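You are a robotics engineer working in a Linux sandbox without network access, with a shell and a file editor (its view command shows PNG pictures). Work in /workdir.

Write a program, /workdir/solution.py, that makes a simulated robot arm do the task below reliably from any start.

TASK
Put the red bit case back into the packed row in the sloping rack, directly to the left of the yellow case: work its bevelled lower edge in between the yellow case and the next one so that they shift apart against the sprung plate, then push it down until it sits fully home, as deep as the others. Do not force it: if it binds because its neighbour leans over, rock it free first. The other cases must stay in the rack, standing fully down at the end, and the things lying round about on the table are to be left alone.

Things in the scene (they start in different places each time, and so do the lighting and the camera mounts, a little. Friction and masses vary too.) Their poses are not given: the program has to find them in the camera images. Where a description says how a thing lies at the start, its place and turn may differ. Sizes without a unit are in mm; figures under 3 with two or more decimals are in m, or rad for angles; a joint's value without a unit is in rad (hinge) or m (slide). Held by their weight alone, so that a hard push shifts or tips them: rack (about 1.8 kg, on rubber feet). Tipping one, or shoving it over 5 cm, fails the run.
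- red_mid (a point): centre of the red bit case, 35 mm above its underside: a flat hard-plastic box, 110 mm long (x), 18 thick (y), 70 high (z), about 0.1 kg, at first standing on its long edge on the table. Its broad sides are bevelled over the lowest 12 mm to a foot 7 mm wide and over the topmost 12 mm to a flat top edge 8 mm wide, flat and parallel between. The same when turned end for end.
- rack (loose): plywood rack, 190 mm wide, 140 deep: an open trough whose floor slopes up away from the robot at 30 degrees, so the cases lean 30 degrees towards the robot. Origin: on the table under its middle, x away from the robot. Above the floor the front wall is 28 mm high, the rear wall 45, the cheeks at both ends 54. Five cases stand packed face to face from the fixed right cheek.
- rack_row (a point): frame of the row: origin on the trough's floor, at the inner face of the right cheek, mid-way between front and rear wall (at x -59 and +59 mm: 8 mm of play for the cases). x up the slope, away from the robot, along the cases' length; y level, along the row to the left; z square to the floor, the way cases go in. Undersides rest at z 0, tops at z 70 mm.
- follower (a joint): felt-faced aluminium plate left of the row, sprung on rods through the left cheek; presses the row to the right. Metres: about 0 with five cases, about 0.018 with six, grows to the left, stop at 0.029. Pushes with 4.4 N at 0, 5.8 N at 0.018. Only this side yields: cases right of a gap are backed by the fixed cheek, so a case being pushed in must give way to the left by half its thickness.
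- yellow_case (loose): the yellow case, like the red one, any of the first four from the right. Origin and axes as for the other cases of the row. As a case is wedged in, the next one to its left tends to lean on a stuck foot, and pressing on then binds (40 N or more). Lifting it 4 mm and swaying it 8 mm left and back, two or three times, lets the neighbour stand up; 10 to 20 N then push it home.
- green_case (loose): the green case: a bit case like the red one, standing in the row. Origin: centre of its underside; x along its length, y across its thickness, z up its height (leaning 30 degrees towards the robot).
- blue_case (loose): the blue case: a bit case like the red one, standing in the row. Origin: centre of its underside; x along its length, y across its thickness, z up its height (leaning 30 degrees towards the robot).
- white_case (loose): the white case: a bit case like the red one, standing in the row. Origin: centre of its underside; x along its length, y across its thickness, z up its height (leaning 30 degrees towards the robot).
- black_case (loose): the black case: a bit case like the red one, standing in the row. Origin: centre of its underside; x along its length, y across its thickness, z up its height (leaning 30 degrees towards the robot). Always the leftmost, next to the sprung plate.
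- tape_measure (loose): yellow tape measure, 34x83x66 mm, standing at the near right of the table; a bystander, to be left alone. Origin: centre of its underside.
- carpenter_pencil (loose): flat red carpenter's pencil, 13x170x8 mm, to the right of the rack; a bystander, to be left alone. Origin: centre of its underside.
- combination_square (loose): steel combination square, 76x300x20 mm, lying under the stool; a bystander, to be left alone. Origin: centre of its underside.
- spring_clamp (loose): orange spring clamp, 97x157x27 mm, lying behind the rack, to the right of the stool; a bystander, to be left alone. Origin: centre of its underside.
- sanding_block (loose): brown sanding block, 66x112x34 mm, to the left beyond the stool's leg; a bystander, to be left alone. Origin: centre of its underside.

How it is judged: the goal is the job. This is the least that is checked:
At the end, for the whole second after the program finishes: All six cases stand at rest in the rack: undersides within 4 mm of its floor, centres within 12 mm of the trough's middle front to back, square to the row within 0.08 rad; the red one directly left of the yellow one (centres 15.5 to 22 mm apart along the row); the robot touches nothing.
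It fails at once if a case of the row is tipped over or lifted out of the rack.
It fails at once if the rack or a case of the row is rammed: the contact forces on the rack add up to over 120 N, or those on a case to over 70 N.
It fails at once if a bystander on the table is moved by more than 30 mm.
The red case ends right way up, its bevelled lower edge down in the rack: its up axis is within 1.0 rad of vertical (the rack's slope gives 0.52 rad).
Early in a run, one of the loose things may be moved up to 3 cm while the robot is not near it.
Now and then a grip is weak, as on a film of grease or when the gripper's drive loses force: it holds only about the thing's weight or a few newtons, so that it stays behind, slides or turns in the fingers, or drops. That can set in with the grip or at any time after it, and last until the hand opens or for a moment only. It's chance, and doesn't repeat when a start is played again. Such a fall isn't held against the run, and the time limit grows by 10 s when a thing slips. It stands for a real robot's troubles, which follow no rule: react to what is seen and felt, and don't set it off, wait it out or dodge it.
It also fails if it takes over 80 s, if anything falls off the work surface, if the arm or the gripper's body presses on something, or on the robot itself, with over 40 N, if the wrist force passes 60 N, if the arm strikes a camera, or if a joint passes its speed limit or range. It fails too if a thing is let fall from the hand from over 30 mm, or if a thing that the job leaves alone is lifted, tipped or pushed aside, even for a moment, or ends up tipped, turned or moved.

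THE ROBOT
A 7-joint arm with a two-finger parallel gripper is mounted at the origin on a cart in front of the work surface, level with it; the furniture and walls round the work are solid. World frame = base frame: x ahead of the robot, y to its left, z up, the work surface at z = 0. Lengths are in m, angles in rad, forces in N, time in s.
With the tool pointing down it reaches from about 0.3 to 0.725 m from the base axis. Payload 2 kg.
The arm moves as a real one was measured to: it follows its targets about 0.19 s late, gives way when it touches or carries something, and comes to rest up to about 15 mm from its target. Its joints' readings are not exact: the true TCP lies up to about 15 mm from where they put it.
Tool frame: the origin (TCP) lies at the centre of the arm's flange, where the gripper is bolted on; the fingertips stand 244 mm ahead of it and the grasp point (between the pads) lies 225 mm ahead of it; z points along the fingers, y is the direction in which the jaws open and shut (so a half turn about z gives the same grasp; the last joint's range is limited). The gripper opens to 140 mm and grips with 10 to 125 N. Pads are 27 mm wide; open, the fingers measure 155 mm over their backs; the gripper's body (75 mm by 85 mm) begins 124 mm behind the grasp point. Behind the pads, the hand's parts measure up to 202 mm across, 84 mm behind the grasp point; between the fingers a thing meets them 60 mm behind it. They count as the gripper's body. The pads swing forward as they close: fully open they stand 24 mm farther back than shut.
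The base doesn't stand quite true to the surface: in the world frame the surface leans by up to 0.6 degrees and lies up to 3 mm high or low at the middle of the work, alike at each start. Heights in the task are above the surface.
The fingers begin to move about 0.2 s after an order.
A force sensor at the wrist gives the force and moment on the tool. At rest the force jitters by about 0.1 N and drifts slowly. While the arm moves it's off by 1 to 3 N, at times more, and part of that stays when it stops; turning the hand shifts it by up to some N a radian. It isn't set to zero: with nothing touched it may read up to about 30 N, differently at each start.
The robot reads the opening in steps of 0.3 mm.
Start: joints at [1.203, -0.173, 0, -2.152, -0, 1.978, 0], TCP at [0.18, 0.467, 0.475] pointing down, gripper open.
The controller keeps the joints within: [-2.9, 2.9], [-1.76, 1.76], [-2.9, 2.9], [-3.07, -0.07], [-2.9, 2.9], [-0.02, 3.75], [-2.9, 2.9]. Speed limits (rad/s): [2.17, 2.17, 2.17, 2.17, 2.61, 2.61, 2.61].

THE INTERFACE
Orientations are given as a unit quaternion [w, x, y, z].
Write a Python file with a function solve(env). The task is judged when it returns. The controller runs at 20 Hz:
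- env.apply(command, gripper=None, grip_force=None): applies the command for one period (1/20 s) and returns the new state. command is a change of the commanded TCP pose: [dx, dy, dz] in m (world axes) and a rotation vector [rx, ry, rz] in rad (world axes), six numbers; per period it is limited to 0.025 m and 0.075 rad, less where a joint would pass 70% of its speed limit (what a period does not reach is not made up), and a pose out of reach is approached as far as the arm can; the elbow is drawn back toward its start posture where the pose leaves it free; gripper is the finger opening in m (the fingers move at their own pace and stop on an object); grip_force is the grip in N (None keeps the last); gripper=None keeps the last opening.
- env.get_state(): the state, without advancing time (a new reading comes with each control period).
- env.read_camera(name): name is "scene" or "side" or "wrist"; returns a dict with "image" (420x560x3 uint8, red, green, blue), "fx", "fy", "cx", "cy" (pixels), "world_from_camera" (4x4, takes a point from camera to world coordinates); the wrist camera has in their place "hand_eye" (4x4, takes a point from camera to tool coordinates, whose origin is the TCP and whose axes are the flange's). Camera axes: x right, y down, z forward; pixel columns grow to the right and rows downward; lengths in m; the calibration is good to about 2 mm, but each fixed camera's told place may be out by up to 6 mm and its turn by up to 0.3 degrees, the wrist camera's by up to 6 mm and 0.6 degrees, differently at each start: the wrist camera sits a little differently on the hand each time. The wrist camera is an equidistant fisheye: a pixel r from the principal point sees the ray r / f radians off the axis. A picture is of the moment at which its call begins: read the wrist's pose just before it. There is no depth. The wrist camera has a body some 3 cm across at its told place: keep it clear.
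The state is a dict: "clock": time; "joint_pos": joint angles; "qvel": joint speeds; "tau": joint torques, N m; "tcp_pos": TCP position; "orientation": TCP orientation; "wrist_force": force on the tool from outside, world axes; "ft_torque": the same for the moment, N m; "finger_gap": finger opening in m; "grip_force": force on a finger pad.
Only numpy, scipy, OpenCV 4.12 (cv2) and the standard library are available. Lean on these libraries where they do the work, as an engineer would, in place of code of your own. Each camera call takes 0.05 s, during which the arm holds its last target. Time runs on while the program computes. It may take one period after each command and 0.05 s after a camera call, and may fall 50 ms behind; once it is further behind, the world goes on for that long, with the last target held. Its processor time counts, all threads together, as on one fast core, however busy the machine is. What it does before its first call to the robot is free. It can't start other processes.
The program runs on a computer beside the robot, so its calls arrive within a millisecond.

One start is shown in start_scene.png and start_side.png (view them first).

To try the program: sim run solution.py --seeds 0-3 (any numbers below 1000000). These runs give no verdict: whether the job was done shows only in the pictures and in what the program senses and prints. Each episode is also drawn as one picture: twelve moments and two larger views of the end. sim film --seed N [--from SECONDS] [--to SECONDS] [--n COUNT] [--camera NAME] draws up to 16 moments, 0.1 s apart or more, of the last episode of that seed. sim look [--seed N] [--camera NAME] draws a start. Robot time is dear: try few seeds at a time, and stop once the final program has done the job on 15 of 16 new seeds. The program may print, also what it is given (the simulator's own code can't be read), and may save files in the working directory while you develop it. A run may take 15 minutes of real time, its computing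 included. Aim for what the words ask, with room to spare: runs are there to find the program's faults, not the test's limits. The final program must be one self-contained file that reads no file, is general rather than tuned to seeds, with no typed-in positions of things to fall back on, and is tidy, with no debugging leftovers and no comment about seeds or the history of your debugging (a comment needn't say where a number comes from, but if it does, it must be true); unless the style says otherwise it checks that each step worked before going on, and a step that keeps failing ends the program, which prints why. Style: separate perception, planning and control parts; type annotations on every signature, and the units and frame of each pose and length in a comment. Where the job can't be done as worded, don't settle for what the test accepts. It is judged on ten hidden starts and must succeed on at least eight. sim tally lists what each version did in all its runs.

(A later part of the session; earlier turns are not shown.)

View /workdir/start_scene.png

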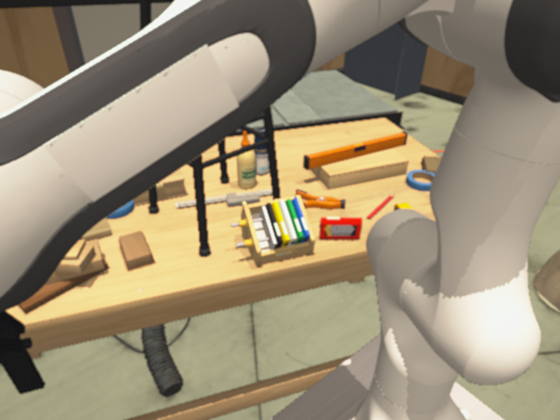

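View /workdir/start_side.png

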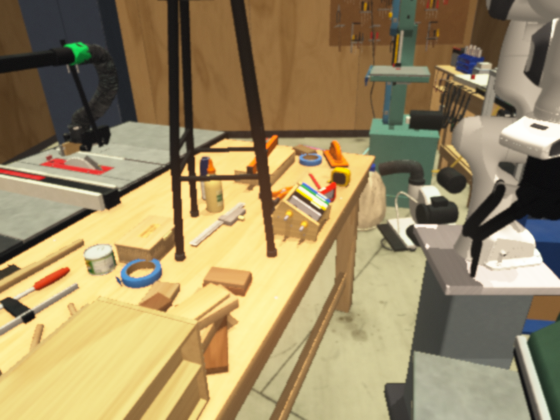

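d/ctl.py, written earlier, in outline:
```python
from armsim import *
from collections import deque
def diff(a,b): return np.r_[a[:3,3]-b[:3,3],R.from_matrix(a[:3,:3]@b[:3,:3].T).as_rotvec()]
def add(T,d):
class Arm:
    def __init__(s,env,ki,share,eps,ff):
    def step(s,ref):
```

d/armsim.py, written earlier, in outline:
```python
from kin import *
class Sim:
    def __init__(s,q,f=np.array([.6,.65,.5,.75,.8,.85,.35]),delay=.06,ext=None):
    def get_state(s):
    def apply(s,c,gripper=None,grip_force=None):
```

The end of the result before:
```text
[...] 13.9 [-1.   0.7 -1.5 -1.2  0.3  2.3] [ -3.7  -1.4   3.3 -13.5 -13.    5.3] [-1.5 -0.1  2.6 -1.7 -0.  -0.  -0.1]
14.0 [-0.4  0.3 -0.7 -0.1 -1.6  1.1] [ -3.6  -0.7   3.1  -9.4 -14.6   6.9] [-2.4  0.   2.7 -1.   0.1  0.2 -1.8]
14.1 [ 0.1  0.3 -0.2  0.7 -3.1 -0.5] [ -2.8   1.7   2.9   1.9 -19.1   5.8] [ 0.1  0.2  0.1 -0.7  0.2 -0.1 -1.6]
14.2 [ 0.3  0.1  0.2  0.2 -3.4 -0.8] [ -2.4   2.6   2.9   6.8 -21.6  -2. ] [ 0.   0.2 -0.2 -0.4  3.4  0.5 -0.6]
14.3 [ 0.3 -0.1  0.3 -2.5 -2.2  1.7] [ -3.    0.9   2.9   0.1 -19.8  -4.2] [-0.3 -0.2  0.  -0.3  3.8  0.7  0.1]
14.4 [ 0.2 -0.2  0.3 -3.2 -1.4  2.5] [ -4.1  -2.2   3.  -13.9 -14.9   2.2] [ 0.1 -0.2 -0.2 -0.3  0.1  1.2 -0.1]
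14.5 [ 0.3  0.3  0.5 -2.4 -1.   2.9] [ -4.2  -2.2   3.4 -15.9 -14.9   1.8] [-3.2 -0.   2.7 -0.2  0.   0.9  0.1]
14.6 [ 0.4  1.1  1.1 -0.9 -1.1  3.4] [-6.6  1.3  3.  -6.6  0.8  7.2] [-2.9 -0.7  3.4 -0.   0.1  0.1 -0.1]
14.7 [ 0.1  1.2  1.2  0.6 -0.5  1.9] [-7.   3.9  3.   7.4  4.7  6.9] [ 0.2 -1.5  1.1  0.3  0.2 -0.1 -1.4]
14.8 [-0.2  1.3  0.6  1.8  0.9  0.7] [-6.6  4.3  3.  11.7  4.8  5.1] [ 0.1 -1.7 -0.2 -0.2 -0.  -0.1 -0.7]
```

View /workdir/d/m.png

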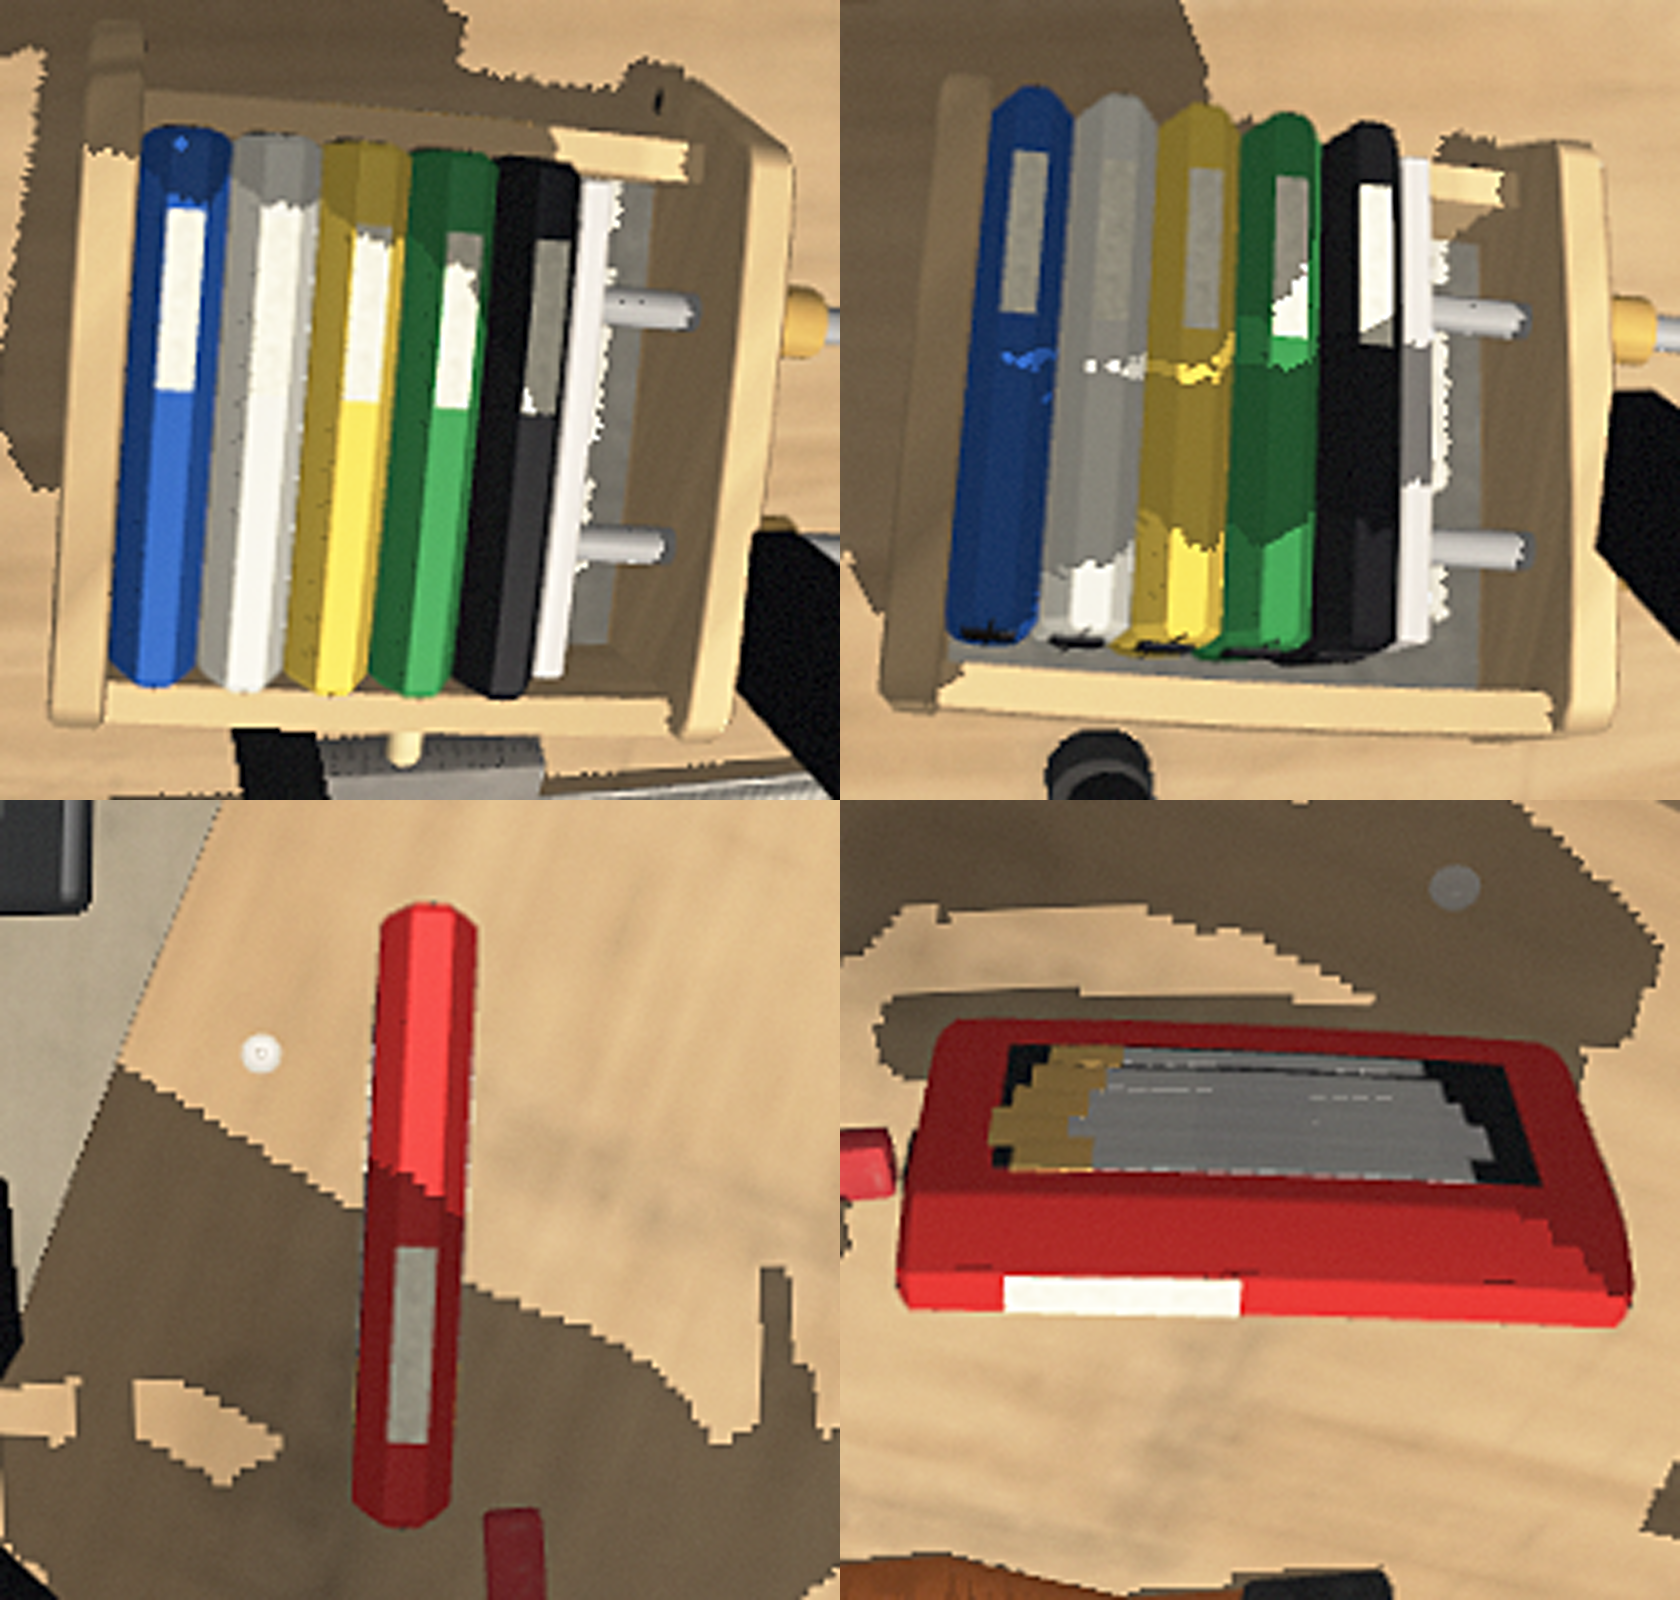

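```bash
cd /workdir/d; cat > ctl2.py <<'E'
from ctl import *
import armsim
armsim.M[:]=[1.1,1.6,1.1,1.1,.13,.12,.08]
FR=np.array([.75,.85,.57,.79,.86,.8,.35])
class Arm2(Arm):
    def __init__(s,env,*p):
        super().__init__(env,0,0,0,0);s.p=p;s.past=deque([s.ref]*5,maxlen=5)
    def step(s,ref):
        ki,share,eps,ff,lead,al,v0=s.p
        T,J=fk(s.st['joint_pos']);tip=T@TIP;Jt=J.copy();Jt[:3]+=np.cross(J[3:].T,tip[:3,3]-T[:3,3]).T
        Ki=np.linalg.inv(J.T@KX@J+KQ);Ji=np.linalg.pinv(Jt)
        v=Ji@diff(ref,s.ref)/.05;s.ref=ref;s.past.append(ref);e=diff(s.past[0],tip)
        calm=1/(1+(np.abs(v).max()/v0)**2)
        s.W+=ki*.05*calm*np.linalg.solve(Jt@Ki@Jt.T,e)
        ah=Ji@(diff(ref,tip)-lead*Jt@(s.st['qvel']+np.random.randn(7)*.0012))
        s.fr+=al*(share*FR*np.clip(ah/eps,-1,1)-s.fr)
        tau=Jt.T@s.W+s.fr+ff*(J.T@DX@J+DQ)@v
        cmd=add(ref@TIPI,J@Ki@tau);s.st=s.env.apply(diff(cmd,s.cmd));s.cmd=cmd
        return diff(ref,fk(s.st['joint_pos'])[0]@TIP)
def trial(p,fs,dl=.07):
    env=Sim([-0.376,-0.564,-0.0432,-2.6758,0.0938,2.3336,-0.4837],f=FR*fs,delay=dl);env.qc+=np.linalg.svd(fk(env.q)[1])[2][-1]*.01;a=Arm2(env,*p);out=[]
    for d,T in [([0,-.12,.03,0,.3,.5],1.2),([.03,.1,-.05,0,-.3,-.5],1.2),([0,.003,0,0,0,0],.3),([.003,-.002,-.02,0,0,0],.6),([0,0,-.04,0,0,0],2),([0,.001,.002,0,0,0],.3)]:
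        r0=a.ref;n=int(T*20)
        for i in range(1,n+1):
            u=i/n;e=a.step(add(r0,np.array(d)*u*u*(3-2*u)))
        E=np.array([a.step(a.ref) for i in range(24)])
        out.append([np.linalg.norm(E[k:k+6,:3],axis=1).mean()*1e3 for k in (6,12,18)]+[np.linalg.norm(E[13,3:])*1e3])
    return np.array(out).mean(0)
def ev(p): 
    r=[trial(p,fs) for fs in (.9,1,1.1)];return np.mean([x[:3].mean() for x in r]),p,r
if __name__=='__main__':
  from multiprocessing import Pool
  g=np.random.default_rng(0)
  P=[(g.choice([.6,1.2,2]),g.choice([.85,.95,1.05]),g.choice([.0005,.001,.002,.004]),g.choice([0,.3,.6]),g.choice([0,.08,.15,.22]),g.choice([.5,1]),g.choice([.04,.15])) for i in range(160)]
  for sc,p,r in sorted(Pool(4).map(ev,P),key=lambda x:x[0])[:14]: print(round(sc,2),[float(x) for x in p],*r)
E
OMP_NUM_THREADS=1 python3 ctl2.py
```

```bash
cd /workdir; mkdir -p src; cat > src/a_geom.py <<'E'
"""Put the red bit case back into the sloping rack, directly left of the yellow one.

Units are m, rad, N and s. A pose is a 4x4 matrix; unless a comment says otherwise it
takes a point from the thing's own frame to the world (robot base) frame. Frames:
  tool  origin at the flange, z along the fingers, y the way the jaws move
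  tip   the tool frame moved forward to the tips of the shut fingers
  case  origin mid-underside, x along its length, y across it, z up its height
  row   axes as the cases in the rack; origin on the floor at the right cheek, in line
        with the middles of the cases
"""
from __future__ import annotations

import itertools
from collections import deque
from dataclasses import dataclass
from typing import Any, Callable, Sequence

import cv2
import numpy as np
from scipy.ndimage import map_coordinates
from scipy.optimize import least_squares
from scipy.spatial.transform import Rotation

Array = np.ndarray
cv2.setNumThreads(1)


class StepFailed(Exception):
    """A step did not work; the message says why."""


# ======================================================================================
# Geometry
# ======================================================================================

# A case, in m in its own frame.
LENGTH, THICKNESS, HEIGHT, BEVEL = 0.110, 0.018, 0.070, 0.012
FOOT_WIDTH, TOP_WIDTH = 0.007, 0.008
LABEL_X, LABEL_WIDTH = (-0.040, -0.004), 0.0072  # white label on the top edge
# The rack.
SLOPE = np.radians(30)  # of the floor
ROW_TOP_HEIGHT = 0.115  # m, middle of the cases' tops above the table
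PLAY = 0.008  # m along row x, between the cases and the rear wall
# The hand, in m in the tool frame.
FINGER_REACH, PAD_WIDTH, FINGER_THICKNESS, FULL_GAP = 0.244, 0.027, 0.0075, 0.140


def shift(x: float = 0.0, y: float = 0.0, z: float = 0.0) -> Array:
    """A pure translation (m)."""
    pose = np.eye(4)
    pose[:3, 3] = x, y, z
    return pose


def turn(axes: str, *angles: float) -> Array:
    """A pure rotation (rad) about the named moving axes, in order."""
    pose = np.eye(4)
    pose[:3, :3] = Rotation.from_euler(axes.upper(), angles).as_matrix()
    return pose


def inverse(pose: Array) -> Array:
    return np.linalg.inv(pose)


def transform(pose: Array, points: Array) -> Array:
    """Take points (..., 3), m, through a pose."""
    return points @ pose[:3, :3].T + pose[:3, 3]


def difference(to: Array, start: Array) -> Array:
    """Translation (m) and rotation vector (rad) from one pose to another, parent axes."""
    spin = Rotation.from_matrix(to[:3, :3] @ start[:3, :3].T).as_rotvec()
    return np.r_[to[:3, 3] - start[:3, 3], spin]


def displaced(pose: Array, change: Array) -> Array:
    """The pose after a change of the kind that difference() returns."""
    out = pose.copy()
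    out[:3, 3] += change[:3]
    out[:3, :3] = cv2.Rodrigues(np.asarray(change[3:], float))[0] @ pose[:3, :3]
    return out


def heading(pose: Array) -> float:
    """Direction (rad about world z) of a pose's x axis."""
    return float(np.arctan2(pose[1, 0], pose[0, 0]))


def wrapped(angle: float) -> float:
    return (angle + np.pi) % (2 * np.pi) - np.pi


def finger_reach(gap: float) -> float:
    """How far the fingertips stand ahead of the flange (m) at an opening (m)."""
    return FINGER_REACH - float(np.interp(gap, (0.0, 0.02, 0.05, 0.09, FULL_GAP), (0.0, 0.0003, 0.002, 0.008, 0.024)))


TOOL_TIP = shift(z=FINGER_REACH)  # the tip frame in the tool frame
CASE_CORNERS = np.array([  # m, case frame; the ends are rounded off
    (sx * x, sy * y, z)
    for z, width in ((0, FOOT_WIDTH), (BEVEL, THICKNESS), (HEIGHT - BEVEL, THICKNESS), (HEIGHT, TOP_WIDTH))
    for x, y in ((LENGTH / 2, width / 4), (LENGTH / 2 - width / 6, width / 2))
    for sx in (-1, 1) for sy in (-1, 1)])
CASE_MIDDLE = np.array([0.0, 0.0, HEIGHT / 2])  # m, case frame

E
cat > src/b_per.py <<'E'

# ======================================================================================
# Perception
# ======================================================================================

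def colour_masks(image: Array) -> dict[str, Array]:
    """Which pixels have each case's colour, in light or in shadow."""
    r, g, b = cv2.split(image.astype(np.float32) + 1)
    high, low = np.maximum(np.maximum(r, g), b), np.minimum(np.minimum(r, g), b)
    return {
        "red": (r > 1.9 * g) & (r > 1.9 * b) & (abs(g - b) < 0.15 * r) & (r > 45),
        "yellow": (g > 1.9 * b) & (g > 0.78 * r) & (g < 1.1 * r) & (g > 60),
        "green": (g > 1.4 * r) & (g > 1.25 * b) & (g > 40),
        "blue": (b > 1.4 * r) & (b > 1.2 * g) & (b > 50),
        "white": (low > 0.8 * high) & (high > 80),
        "black": (high < 75) & (high - low < 16),
        "finger": high < 30,
    }


@dataclass
class View:
    """One picture and the camera that took it."""
    image: Array
    masks: dict[str, Array]
    focal: Array  # px
    centre: Array  # px
    fisheye: bool
    camera: Array  # pose of the camera
    tip: Array  # pose of the hand's tip frame when the picture was taken

    def project(self, points: Array) -> Array:
        """World points (..., 3), m, to pixels (..., 2)."""
        local = (points - self.camera[:3, 3]) @ self.camera[:3, :3]
        if self.fisheye:
            radius = np.hypot(local[..., 0], local[..., 1]) + 1e-12
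            scale = np.arctan2(radius, local[..., 2]) / radius
        else:
            scale = 1 / np.maximum(local[..., 2], 1e-6)
        return local[..., :2] * scale[..., None] * self.focal + self.centre

    def on_level(self, pixel: Array, height: float) -> Array:
        """The world point (m) at a height (m, world z) that a pixel sees."""
        ray = np.r_[(pixel - self.centre) / self.focal, 1.0]
        if self.fisheye:
            angle = np.hypot(ray[0], ray[1])
            ray = np.r_[ray[:2] * np.sinc(angle / np.pi), np.cos(angle)]
        ray = self.camera[:3, :3] @ ray
        return self.camera[:3, 3] + ray * (height - self.camera[2, 3]) / ray[2]

    def has(self, colour: str, pixels: Array) -> Array:
        """Whether each pixel (..., 2) has a colour; off the picture it has none."""
        u, v = np.moveaxis(np.rint(pixels).astype(int), -1, 0)
        rows, columns = self.image.shape[:2]
        inside = (u >= 0) & (u < columns) & (v >= 0) & (v < rows)
        return inside & self.masks[colour][v.clip(0, rows - 1), u.clip(0, columns - 1)]


@dataclass
class Edge:
    """A straight border of a coloured patch on a thing; m, in the thing's frame."""
    colour: str
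    start: Sequence[float]
    end: Sequence[float]
    inside: Sequence[float]  # any point on the coloured side


@dataclass
class Fit:
    pose: Array
    support: float  # share of the model's edge points that lie on an edge in the picture
    count: int  # how many these are


def label_edges(colour: str, y: float = 0.0, end: int = 1) -> list[Edge]:
    """Border of the label on a case whose middle is at y (m); end -1 turns the case round."""
    middle = np.array([end * np.mean(LABEL_X), y, HEIGHT])
    corners = [np.array([end * x, y + side * LABEL_WIDTH / 2, HEIGHT])
               for x, side in ((LABEL_X[0], -1), (LABEL_X[0], 1), (LABEL_X[1], 1), (LABEL_X[1], -1))]
    return [Edge(colour, a, b, a + b - middle) for a, b in zip(corners, corners[1:] + corners[:1])]


def outline_edges(eye: Array) -> list[Edge]:
    """Outline of the red case as seen from a point (m, case frame)."""
    sight = CASE_MIDDLE - eye
    across = np.linalg.svd(sight[None])[2][1:]
    rays = CASE_CORNERS - eye
    flat = rays @ across.T / (rays @ sight)[:, None]
    hull = CASE_CORNERS[cv2.convexHull(flat.astype(np.float32), returnPoints=False).ravel()]
    return [Edge("red", a, b, CASE_MIDDLE) for a, b in zip(hull, np.roll(hull, -1, axis=0))]


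def row_edges(order: Sequence[str], eye: Array) -> list[Edge]:
    """Labels, seams and ends of the row's cases as seen from a point (m, row frame)."""
    edges = []
    for slot, colour in enumerate(order):
        y = (slot + 0.5) * THICKNESS
        if colour in ("white", "red"):
            continue
        edges += label_edges(colour, y)
        if colour == "black":
            continue
        for seam in (y - THICKNESS / 2, y + THICKNESS / 2):
            if seam > THICKNESS / 2 and abs(eye[1] - seam) < 0.35 * (eye[2] - HEIGHT):
                z = HEIGHT - BEVEL
                edges.append(Edge(colour, (-0.048, seam, z), (0.048, seam, z), (0, y, z)))
        for x in (-LENGTH / 2, LENGTH / 2):
            if eye[0] / x < 1:
                edges.append(Edge(colour, (x, y - 0.002, HEIGHT), (x, y + 0.002, HEIGHT), (0, y, HEIGHT)))
    return edges


def finger_edges(gap: float) -> list[Edge]:
    """Borders of the two fingertips (m, tip frame) at an opening (m)."""
    z, x = finger_reach(gap) - FINGER_REACH, PAD_WIDTH / 2
    edges = []
    for side in (-1, 1):
        inner, outer = side * gap / 2, side * (gap / 2 + FINGER_THICKNESS)
        edges += [Edge("finger", (-x, inner, z), (x, inner, z), (0, outer, z)),
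                  Edge("finger", (-x, inner, z), (-x, outer, z), (0, outer, z))]
    return edges


def sample_edges(edges: Sequence[Edge]) -> tuple[Array, Array, Array, Array]:
    """Points along edges (m), their directions, a point inside for each, and their colours."""
    points, directions, insides, colours = [], [], [], []
    for edge in edges:
        start, span = np.asarray(edge.start), np.subtract(edge.end, edge.start)
        length = np.linalg.norm(span)
        if length > 0.003:
            count = int(np.clip(length / 0.003, 4, 24))
            margin = 0.0012 / length
            points.append(start + np.outer(np.linspace(margin, 1 - margin, count), span))
            directions += [span / length] * count
            insides += [edge.inside] * count
            colours += [edge.colour] * count
    return np.vstack(points), np.array(directions), np.array(insides), np.array(colours)


def find_borders(view: View, pixels: Array, normals: Array, colours: Array, reach: int) -> tuple[Array, Array]:
    """How far (px) along its outward normal each point's colour ends, and whether it does."""
    steps = np.arange(-reach - 3, reach + 4)
    lines = pixels[:, None] + steps[:, None] * normals[:, None]
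    coloured = np.zeros(lines.shape[:2])
    for colour in np.unique(colours):
        coloured[colours == colour] = view.has(colour, lines[colours == colour])
    windows = np.lib.stride_tricks.sliding_window_view(coloured, 6, axis=1)
    contrast = windows @ np.array([1, 1, 1, -1, -1, -1])
    places = steps[2:-3] + 0.5
    best = np.argmax(contrast - 0.05 * abs(places), axis=1)
    found = contrast[np.arange(len(best)), best] >= 2
    # To a fraction of a pixel: how much of a short line across the border has the inner colour.
    across = places[best][:, None] + np.linspace(-2, 2, 9)
    lines = pixels[:, None] + across[..., None] * normals[:, None]
    rgb = np.stack([map_coordinates(view.image[..., k], (lines[..., 1], lines[..., 0]), np.float32, order=1)
                    for k in range(3)], axis=-1)
    step = rgb[:, 0] - rgb[:, -1]
    share = np.einsum("nsk,nk->ns", rgb - rgb[:, -1:], step) / ((step ** 2).sum(axis=1, keepdims=True) + 1e-6)
    found &= np.linalg.norm(step, axis=1) > 18
    found &= ~view.has("finger", lines[:, -1]) | (colours == "finger")
    return across[:, 0] + np.trapezoid(share.clip(0, 1), dx=0.5, axis=1), found


def fit_edges(view: View, model: Callable[[Array], list[Edge]], guess: Array, pivot: Array,
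              spread: Sequence[float], reaches: Sequence[int] = (6, 3, 2)) -> Fit:
    """Refine a thing's pose until its edges lie on the picture's.

    model gives the edges seen from a point in the thing's frame. spread says how far the
    guess may be out: m along, then rad about, the thing's axes at pivot (m, its frame).
    """
    anchor, spread = guess @ shift(*pivot), np.asarray(spread)

    def pose_of(change: Array) -> Array:
        return anchor @ displaced(np.eye(4), change * spread) @ shift(*-pivot)

    change, fit = np.zeros(6), Fit(guess, 0.0, 0)
    for reach in reaches:
        pose = pose_of(change)
        points, directions, insides, colours = sample_edges(model(transform(inverse(pose), view.camera[:3, 3])))
        pixels, ahead, inner = (view.project(transform(pose, p)) for p in (points, points + 1e-4 * directions, insides))
        normals = (ahead - pixels)[:, ::-1] * (1, -1)
        normals *= (np.sign(((pixels - inner) * normals).sum(axis=1)) / np.linalg.norm(normals, axis=1))[:, None]
        offsets, found = find_borders(view, pixels, normals, colours, reach)
        if found.sum() < 8:
            return Fit(pose, 0.0, 0)
        borders = pixels + offsets[:, None] * normals

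        def misfit(trial: Array) -> Array:
            """Distances of the edge points from the borders (px), then the pull of the guess."""
            moved = view.project(transform(pose_of(trial), points[found]))
            return np.r_[((moved - borders[found]) * normals[found]).sum(axis=1), 0.7 * trial]

        solution = least_squares(misfit, change, loss="cauchy", f_scale=reach / 4, max_nfev=12, xtol=1e-3, ftol=1e-3)
        change = solution.x
        count = int((abs(solution.fun[:-6]) < 1).sum())
        fit = Fit(pose_of(change), count / len(points), count)
    return fit


def spot_row(view: View) -> Array:
    """Roughly where the row's top is (m, world): where blue, green and yellow meet."""
    near = [cv2.GaussianBlur(view.masks[c].astype(np.float32), (0, 0), 12) for c in ("blue", "green", "yellow")]
    together = near[0] * near[1] * near[2]
    if together.max() < 1e-6:
        raise StepFailed("the row of cases is not in sight")
    return view.on_level(np.array(cv2.minMaxLoc(together)[3], float), ROW_TOP_HEIGHT)


def search_row(view: View, near: Array) -> tuple[Array, list[str]]:
    """A first pose of the row near a point (m, world), and its colours from the right."""
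    names = ("blue", "green", "yellow", "white", "black")
    orders = np.array([order + (4,) for order in itertools.permutations(range(4))])
    probes = np.array([[(x, (slot + 0.5) * THICKNESS + y, HEIGHT) for x in (-0.052, -0.046, 0.005, 0.025, 0.046, 0.052)
                        for y in (-0.005, 0.005)] for slot in range(5)])  # m, row frame
    top = np.array([0.0, 2.5 * THICKNESS, HEIGHT])
    best = (0.0, np.eye(4), orders[0])
    yaw = np.arctan2(near[1], near[0])
    for yaw_step, yaws, step, places in ((0.07, 7, 0.005, 9), (0.02, 3, 0.0015, 4)):
        grid = step * np.array(list(itertools.product(range(-places, places + 1), repeat=2)))
        grid = near + np.c_[grid, np.zeros(len(grid))]
        for trial in yaw + yaw_step * np.arange(-yaws, yaws + 1):
            slant = turn("zy", trial, -SLOPE) @ shift(*-top)
            pixels = view.project(grid[:, None, None] + transform(slant, probes))
            shares = np.stack([view.has(name, pixels).mean(axis=2) for name in names], axis=2)
            scores = shares[:, np.arange(5), orders].mean(axis=2)
            place, order = np.unravel_index(scores.argmax(), scores.shape)
            if scores.max() > best[0]:
                best = (scores.max(), shift(*grid[place]) @ slant, orders[order])
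        near, yaw = transform(best[1], top), heading(best[1])
    if best[0] < 0.6:
        raise StepFailed("the five cases of the row cannot be told apart")
    return best[1], [names[k] for k in best[2]]


def fit_row(view: View, guess: Array, order: Sequence[str]) -> Fit:
    """The row's pose, from a guess at it that is good to a few mm."""
    return fit_edges(view, lambda eye: row_edges(order, eye), guess, np.array([0.0, 2.5 * THICKNESS, HEIGHT]),
                     (0.01, 0.01, 0.015, 0.006, 0.006, 0.05), (7, 4, 2, 2))


def fit_case(view: View, guess: Array, spread: Sequence[float], reaches: Sequence[int] = (10, 5, 3, 2)) -> Fit:
    """The red case's pose, from a guess at it; spread as for fit_edges, at the top edge."""
    def model(eye: Array) -> list[Edge]:
        labels = label_edges("red") + label_edges("red", end=-1) if eye[2] > HEIGHT + 0.05 else []
        return outline_edges(eye) + labels

    return fit_edges(view, model, guess, np.array([0.0, 0.0, HEIGHT]), spread, reaches)


def outline_match(view: View, red: Array, pose: Array, reach: int) -> tuple[float, Array]:
    """How well (up to 1) a case's outline matches a red mask within reach px, and the shift (px)."""
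    hull = cv2.convexHull(view.project(transform(pose, CASE_CORNERS)).astype(np.float32)).reshape(-1, 2)
    corner = np.floor(hull.min(axis=0)).astype(int) - 6
    size = np.ceil(hull.max(axis=0)).astype(int) + 7 - corner
    if size.max() > 400:
        return 0.0, np.zeros(2)
    body = cv2.fillConvexPoly(np.zeros(size[::-1], np.float32), np.rint((hull - corner) * 16).astype(np.int32), 1.0, shift=4)
    ring = cv2.dilate(body, np.ones((11, 11), np.uint8)) - body
    window = cv2.warpAffine(red, np.c_[np.eye(2), reach - corner], tuple(size + 2 * reach), flags=cv2.INTER_NEAREST)
    scores = cv2.matchTemplate(window, body / body.sum() - ring / ring.sum(), cv2.TM_CCORR)
    _, score, _, place = cv2.minMaxLoc(scores)
    return score, np.array(place, float) - reach


def search_case(view: View, attitudes: Sequence[Array]) -> tuple[float, Array]:
    """The best match (up to 1) and pose of the red case, trying poses at the world's origin anywhere on the table."""
    closed = cv2.morphologyEx(view.masks["red"].astype(np.uint8), cv2.MORPH_CLOSE, np.ones((5, 5), np.uint8))
    blobs = cv2.findContours(closed, cv2.RETR_EXTERNAL, cv2.CHAIN_APPROX_NONE)[0]
    blobs = [b for b in sorted(blobs, key=cv2.contourArea)[-3:] if cv2.contourArea(b) > 300]
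    red = cv2.drawContours(np.zeros(closed.shape, np.float32), blobs, -1, 1.0, cv2.FILLED)
    best = (0.0, np.eye(4))
    for blob, attitude in itertools.product(blobs, attitudes):
        middle = transform(attitude, CASE_MIDDLE)
        pixel = blob.reshape(-1, 2).mean(axis=0)
        for reach in (50, 6):
            score, offset = outline_match(view, red, shift(*view.on_level(pixel, middle[2]) - middle) @ attitude, reach)
            pixel = pixel + offset
        if score > best[0]:
            best = (score, shift(*view.on_level(pixel, middle[2]) - middle) @ attitude)
    return best


def camera_correction(view: View, gap: float) -> Array | None:
    """How far (m, tip frame) the wrist camera really sits from its told place, by the fingertips."""
    fit = fit_edges(view, lambda eye: finger_edges(gap), view.tip, np.zeros(3),
                    (0.02, 0.02, 0.02, 1e-5, 1e-5, 0.005), (14, 6, 3, 2))
    return -(inverse(view.tip) @ fit.pose)[:3, 3] if fit.support > 0.7 else None

E
cat > d/t1.py <<'E'
import sys,types,pickle,time,numpy as np,cv2
np.set_printoptions(precision=2,suppress=True,linewidth=200)
S=types.ModuleType('S');sys.modules['S']=S;exec(open('/workdir/src/a_geom.py').read()+open('/workdir/src/b_per.py').read(),S.__dict__)
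from S import *
def mkview(s,c,corr=(0,0,0)):
    T=np.eye(4);T[:3,:3]=Rotation.from_quat(s['orientation'],scalar_first=True).as_matrix();T[:3,3]=s['tcp_pos']
    fe='hand_eye' in c
    return View(c['image'],colour_masks(c['image']),np.array([c['fx'],c['fy']]),np.array([c['cx'],c['cy']]),fe,T@shift(*corr)@c['hand_eye'] if fe else c['world_from_camera'],T@TOOL_TIP)
def draw(v,pose,edges,K=4,size=200):
    P=sample_edges(edges)[0];px=v.project(transform(pose,P));c=((px.min(0)+px.max(0))/2-size/2).astype(int)
    im=cv2.resize(cv2.warpAffine(v.image[...,::-1].copy(),np.c_[np.eye(2),-c],(size,size)),None,fx=K,fy=K,interpolation=cv2.INTER_CUBIC)
    for p in (px-c+.5)*K-.5: cv2.circle(im,tuple(np.rint(p).astype(int)),1,(255,0,255),-1)
    return im
def sheet(t,n=2,f='/workdir/d/m.png'):
    t=list(t)
    while len(t)%n:t.append(t[0]*0)
    cv2.imwrite(f,np.vstack([np.hstack(t[i:i+n]) for i in range(0,len(t),n)]))
def show(p): return np.r_[p[:3,3]*1e3,Rotation.from_matrix(p[:3,:3]).as_euler('ZYX',degrees=True)]
def eye(v,p): return transform(inverse(p),v.camera[:3,3])
if __name__=='__main__':
  l,p=pickle.load(open('/workdir/d/p2.pkl','rb'));V=[mkview(s,c) for n,s,c in p]
  for v in V: print(np.array(camera_correction(v,.14),float)*1e3,end=' ')
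  corr=camera_correction(V[1],.14);V=[mkview(s,c,corr) for n,s,c in p]
  l,p1=pickle.load(open('/workdir/d/p1.pkl','rb'));near=spot_row(mkview(*p1[0][1:]));print(near)
  t=time.process_time();g,o=search_row(V[1],near);print(show(g),o,time.process_time()-t);T=[]
  for v in V[1:7]:
    t=time.process_time();f=fit_row(v,g,o);print(show(f.pose@shift(0,.045,.07)),f.support,time.process_time()-t);g=shift(*f.pose[:3,3])@turn('zy',heading(f.pose),-SLOPE);T.append(draw(v,f.pose,row_edges(o,eye(v,f.pose))))
  U=[]
  for v in [V[1]]+V[7:]:
    t=time.process_time();sc,g=search_case(v,[turn('z',a) for a in np.arange(18)*np.pi/18]);t=time.process_time()-t
    f=fit_case(v,g,(.01,.01,.015,.006,.006,.1));print(round(sc,2),round(t,2),show(g),show(f.pose),f.support);U.append(draw(v,f.pose,outline_edges(eye(v,f.pose))+label_edges('red')+label_edges('red',end=-1)))
  sheet([T[4],T[3],U[2],U[4]])
E
python3 d/t1.py
```

View /workdir/d/m.png

```text
0.44 [0.6, 1.05, 0.001, 0.6, 0.15, 1.0, 0.15] [0.4 0.3 0.4 1.2] [0.5 0.4 0.4 0.7] [0.7 0.5 0.4 1.1]
0.47 [0.6, 1.05, 0.001, 0.6, 0.15, 1.0, 0.15] [0.5 0.4 0.4 1.3] [0.5 0.4 0.3 0.6] [0.8 0.5 0.5 1.3]
0.52 [0.6, 0.95, 0.0005, 0.3, 0.15, 1.0, 0.15] [0.5 0.3 0.4 0.8] [0.7 0.4 0.3 1.4] [1.  0.5 0.5 1.9]
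0.53 [0.6, 0.95, 0.001, 0.6, 0.15, 1.0, 0.15] [0.4 0.3 0.3 0.7] [0.8 0.5 0.4 1.3] [0.9 0.6 0.6 2.2]
0.56 [2.0, 1.05, 0.001, 0.6, 0.15, 1.0, 0.04] [0.7 0.5 0.4 1.4] [0.6 0.5 0.4 1.8] [0.8 0.6 0.6 1.6]
0.57 [1.2, 1.05, 0.0005, 0.3, 0.15, 1.0, 0.15] [0.6 0.4 0.3 1.6] [0.7 0.5 0.5 1.5] [0.9 0.7 0.5 2.1]
0.57 [0.6, 1.05, 0.0005, 0.3, 0.15, 0.5, 0.15] [0.6 0.3 0.3 0.8] [0.9 0.4 0.3 0.8] [1.1 0.7 0.5 1.8]
0.6 [1.2, 1.05, 0.0005, 0.3, 0.15, 0.5, 0.15] [0.7 0.5 0.4 1.3] [0.9 0.5 0.4 1.6] [1.2 0.5 0.4 1.4]
0.6 [0.6, 1.05, 0.001, 0.6, 0.22, 1.0, 0.15] [0.6 0.5 0.5 2. ] [0.7 0.6 0.5 1.6] [0.9 0.6 0.5 1.5]
0.62 [0.6, 0.95, 0.0005, 0.6, 0.15, 0.5, 0.04] [0.7 0.3 0.3 1.1] [0.9 0.5 0.4 2.1] [1.2 0.7 0.6 2.4]
0.66 [0.6, 1.05, 0.002, 0.6, 0.15, 1.0, 0.15] [0.4 0.4 0.4 0.7] [0.7 0.7 0.7 1.3] [0.9 0.8 0.8 1.7]
0.68 [0.6, 0.85, 0.0005, 0.6, 0.15, 1.0, 0.15] [0.7 0.4 0.4 1.1] [0.9 0.6 0.5 2.4] [1.2 0.9 0.7 2.8]
0.7 [1.2, 0.95, 0.002, 0.3, 0.15, 1.0, 0.04] [0.7 0.6 0.5 1.8] [0.7 0.5 0.5 1.8] [1.2 0.8 0.8 2.2]
0.71 [0.6, 0.85, 0.0005, 0.6, 0.15, 1.0, 0.04] [0.7 0.4 0.4 1.2] [1.  0.6 0.5 2.4] [1.2 0.9 0.7 3.2]
```

```text
[-3.41  2.05  2.82] [-3.46  2.12  2.71] [-3.31  2.13  2.67] [-3.42  2.13  2.77] [-3.41  2.13  2.74] [-3.47  2.15  2.64] [-3.45  2.11  2.72] [-3.39  2.13  2.76] [-3.36  2.06  2.83] [-3.46  2.12  2.7 ] [-3.43  2.11  2.62] [ 0.48 -0.18  0.11]
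[ 496.92 -243.8    54.38  -27.11  -30.     -0.  ] ['blue', 'white', 'yellow', 'green', 'black'] 0.0345015099999999
[ 486.36 -184.12  108.58  -28.42  -34.63   -1.8 ] 0.8346153846153846 0.017601540000000027
[ 486.72 -180.66  110.01  -28.56  -35.87   -0.88] 0.8423076923076923 0.01999298999999999
[ 488.14 -179.67  107.06  -27.78  -30.07   -1.42] 0.8014705882352942 0.018789429999999996
[ 485.33 -181.47  107.45  -28.12  -34.98   -1.22] 0.8807692307692307 0.016726699999999983
[ 487.71 -177.12  109.07  -27.76  -29.95   -1.28] 0.7941176470588235 0.01758650999999989
[ 490.25 -179.51  107.97  -27.71  -30.01   -0.9 ] 0.8382352941176471 0.017626200000000036
0.71 0.02 [ 405.41 -408.59    0.     90.      0.      0.  ] [ 409.73 -409.98    0.85   87.92   -0.04   -4.71] 0.6024096385542169
0.8 0.06 [ 401.93 -402.22   -0.     90.      0.      0.  ] [ 401.89 -400.64    4.53   87.31   -0.09    0.12] 0.8012048192771084
0.79 0.08 [ 397.01 -401.24    0.     90.      0.      0.  ] [ 395.82 -400.33    3.3    87.21   -0.02    0.85] 0.7529411764705882
0.75 0.07 [ 403.96 -399.39    0.     90.      0.      0.  ] [ 404.41 -397.94    3.07   87.64   -0.09   -0.81] 0.7469879518072289
0.57 0.05 [ 392.9  -408.36    0.     80.      0.      0.  ] [ 397.24 -400.47   -1.01   86.53    1.79    1.33] 0.4411764705882353
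```

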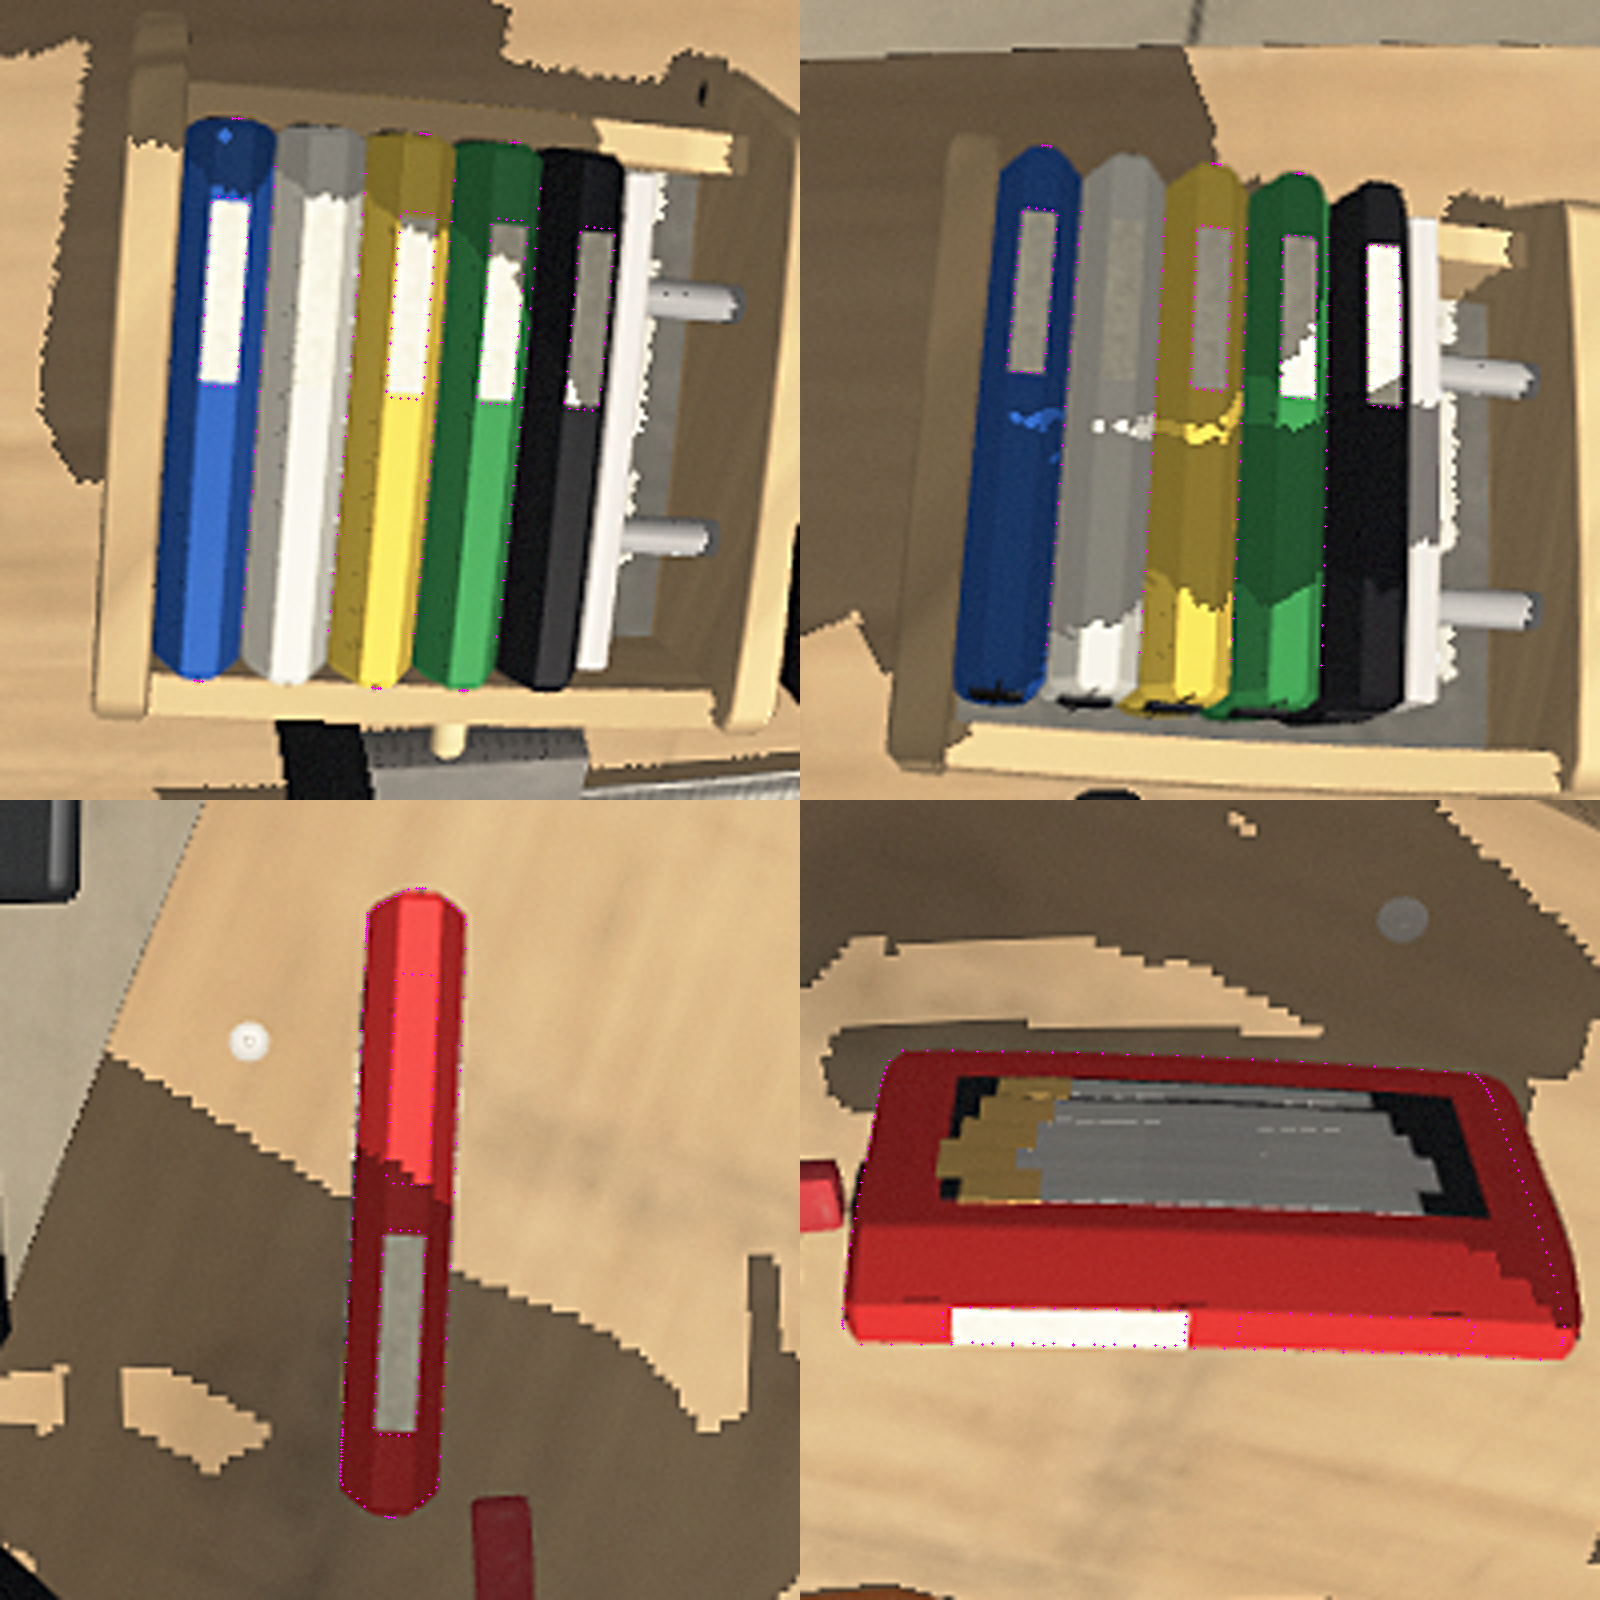

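```bash
cd /workdir; python3 - <<'E'
s=open('src/b_per.py').read()
s=s.replace('''            """Distances of the edge points from the borders (px), then the pull of the guess."""
            moved = view.project(transform(pose_of(trial), points[found]))
            return np.r_[((moved - borders[found]) * normals[found]).sum(axis=1), 0.7 * trial]

        solution = least_squares(misfit, change, loss="cauchy", f_scale=reach / 4, max_nfev=12, xtol=1e-3, ftol=1e-3)
        change = solution.x
        count = int((abs(solution.fun[:-6]) < 1).sum())
''','''            """Distances (px) from the borders, with outliers flattened, then the pull of the guess."""
            moved = view.project(transform(pose_of(trial), points[found]))
            distances = ((moved - borders[found]) * normals[found]).sum(axis=1)
            return np.r_[tolerance * np.arctan(distances / tolerance), trial]

        tolerance = reach / 2
        solution = least_squares(misfit, change, max_nfev=12, xtol=1e-3, ftol=1e-3)
        change = solution.x
        count = int((abs(solution.fun[:-6]) < tolerance * np.arctan(1 / tolerance)).sum())
''')
open('src/b_per.py','w').write(s)
E
cat > d/t2.py <<'E'
from t1 import *
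l,p=pickle.load(open('/workdir/d/p2.pkl','rb'));V=[mkview(s,c) for n,s,c in p]
corr=camera_correction(V[1],.14);V=[mkview(s,c,corr) for n,s,c in p]
g,o=search_row(V[1],np.array([.48,-.18,.11]))
def report(v,pose,edges):
    out=[]
    for e in edges:
        try: P,Dn,I,C=sample_edges([e])
        except ValueError: continue
        px,ah,inn=(v.project(transform(pose,q)) for q in (P,P+1e-4*Dn,I));n=(ah-px)[:,::-1]*(1,-1);n*=(np.sign(((px-inn)*n).sum(1))/np.linalg.norm(n,axis=1))[:,None]
        off,f=find_borders(v,px,n,C,3);out.append('%5.2f'%np.median(off[f]) if f.sum()>1 else '  -  ')
    return ' '.join(out)
for lab,w in (((-.039,-.005),.007),):
  S.LABEL_X=lab;S.LABEL_WIDTH=w
  for v in V[1:7]:
    f=fit_row(v,g,o);print(show(f.pose@shift(0,.045,.07)),round(f.support,2),eye(v,f.pose)*1e3);g=shift(*f.pose[:3,3])@turn('zy',heading(f.pose),-SLOPE)
    E=row_edges(o,eye(v,f.pose))
    for c in o:
        if c!='white': print('    %6s'%c,report(v,f.pose,[e for e in E if e.colour==c]))
  for v in [V[1]]+V[7:]:
    sc,g=search_case(v,[turn('z',a) for a in np.arange(18)*np.pi/18])
    f=fit_case(v,g,(.01,.01,.015,.006,.006,.1),(10,7,5,3,2,2));print(show(f.pose),f.support,eye(v,f.pose)*1e3);print('   ',report(v,f.pose,label_edges('red')+label_edges('red',end=-1)),'|',report(v,f.pose,outline_edges(eye(v,f.pose))))
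v=V[1];print(report(v,v.tip,finger_edges(.14)))
l,p1=pickle.load(open('/workdir/d/p1.pkl','rb'))
for n,s,c in p1:
    if n=='wrist': v=mkview(s,c,corr);print(s['finger_gap'],report(v,v.tip,finger_edges(s['finger_gap'])),np.array(camera_correction(v,s['finger_gap']),float)*1e3)
E
cd d; python3 t2.py
```

```text
[ 487.49 -184.62  107.07  -27.91  -30.05   -1.07] 0.83 [ 75.46 -15.92 437.71]
      blue -0.43 -0.22  0.06 -0.09 -0.08 -1.02
    yellow -0.08 -0.43  0.11  0.06  0.11 -0.15 -1.78
     green -0.29 -0.38  0.02  0.11  0.10   -   -0.60
     black -0.15   -   -0.12 -0.04
[ 487.86 -181.14  108.01  -27.9   -30.05   -0.26] 0.86 [ 23.69   2.82 388.35]
      blue -0.55 -0.18 -0.07  0.08 -0.16 -0.36  0.14
    yellow -0.35 -0.19  0.24  0.12  0.16 -0.11 -1.16 -0.02
     green -0.21 -0.15 -0.05  0.14  0.11   -   -1.21 -0.18
     black -0.09 -0.16  0.02  0.06
[ 487.52 -179.6   107.47  -27.85  -30.02   -0.36] 0.83 [ 13.08   1.12 346.06]
      blue -0.46 -0.11  0.03  0.05 -0.15 -1.09  0.08
    yellow -0.98 -0.30 -0.03  0.19  0.25 -0.12 -1.58 -0.08
     green -0.21 -0.31  0.00  0.27  0.15   -   -1.40 -0.39
     black -0.10  0.15 -0.01  0.17
[ 486.44 -182.04  106.2   -27.73  -30.15   -0.41] 0.85 [ 75.22   8.68 342.63]
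      blue -0.57 -0.12  0.27  0.11 -0.22 -0.69
    yellow -0.25 -0.21  0.12  0.20  0.15 -0.09 -1.51
     green -0.13 -0.18  0.03  0.23  0.12   -   -1.11
     black -0.15  0.08 -0.26 -0.06
[ 487.67 -177.28  109.11  -27.87  -29.98   -0.24] 0.87 [-39.95  -3.36 344.15]
      blue -0.57 -0.36 -0.29 -0.03  0.01  0.24  0.11
    yellow  0.02 -0.30 -0.05 -0.04  0.15 -0.13 -0.40 -0.33
     green -0.00 -0.35 -0.21  0.21  0.15   -   -0.03 -0.04
     black -0.15  0.24 -0.07  0.10
[ 489.54 -179.1   108.94  -27.75  -30.03   -0.18] 0.9 [ 10.31  79.6  389.7 ]
      blue -0.24  0.09 -0.08 -0.09 -0.07 -0.54 -0.16
    yellow -0.14 -0.03 -0.06  0.07  0.04  0.00 -0.64 -0.08
     green -0.20 -0.02 -0.01  0.11  0.01   -   -0.60 -0.39
     black -0.22 -0.20  0.02  0.03
[ 403.94 -405.16    7.8    86.93    0.11   -0.15] 0.6419753086419753 [224.95  58.19 456.85]
    -0.42 -0.07 -0.42 -0.01   -     -     -     -   |  0.12  0.40 -0.27  0.20 -0.15  0.29  0.30 -0.46  0.00 -3.63
[ 401.92 -400.33    5.14   87.32    0.12    0.09] 0.808641975308642 [148.65   2.17 328.8 ]
    -0.76 -0.01 -0.41 -0.04   -     -     -     -   | -0.02  0.36 -0.44  0.30 -0.07  0.03  0.20 -0.57  0.48  0.07
[ 396.47 -400.41    4.03   87.35    0.04    0.18] 0.7651515151515151 [ 15.44   6.2  317.84]
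    -0.15  0.26 -0.29 -0.26   -     -     -     -   |  0.98 -0.41  0.51 -0.26  0.34 -0.57  0.35  0.01
[ 403.99 -397.25    3.83   87.68    0.09   -0.42] 0.6851851851851852 [147.34  16.98 275.28]
    -0.97 -0.05 -0.10 -0.21   -     -     -     -   |  0.24  0.63 -0.46  0.18 -0.28  0.16  0.16 -0.59  0.76 -1.16
[ 394.16 -404.86    3.91   87.96    0.06   -0.  ] 0.2891566265060241 [ -8.36 139.2  226.33]
      -    0.69   -     -     -     -     -     -   |  0.96   -     -     -     -   -0.31   -     -     -     -   -0.02
-0.07  0.56 -0.04 -0.50
0.139988 -0.06  0.41 -0.26 -0.37 [ 0.06 -0.07  0.13]
0.139988  0.04  0.56 -0.06 -0.44 [ 0.02 -0.02 -0.02]
0.049928 -0.15  0.08 -0.39 -0.21 [ 0.29 -0.12  1.29]
0.049928 -0.12  0.11 -0.37 -0.33 [ 0.35 -0.14  1.54]
0.018012 -0.33 -0.02  1.83 -0.36 nan
0.0   -   -0.09   -   -0.14 nan
0.0   -   -0.15   -     -   nan
```

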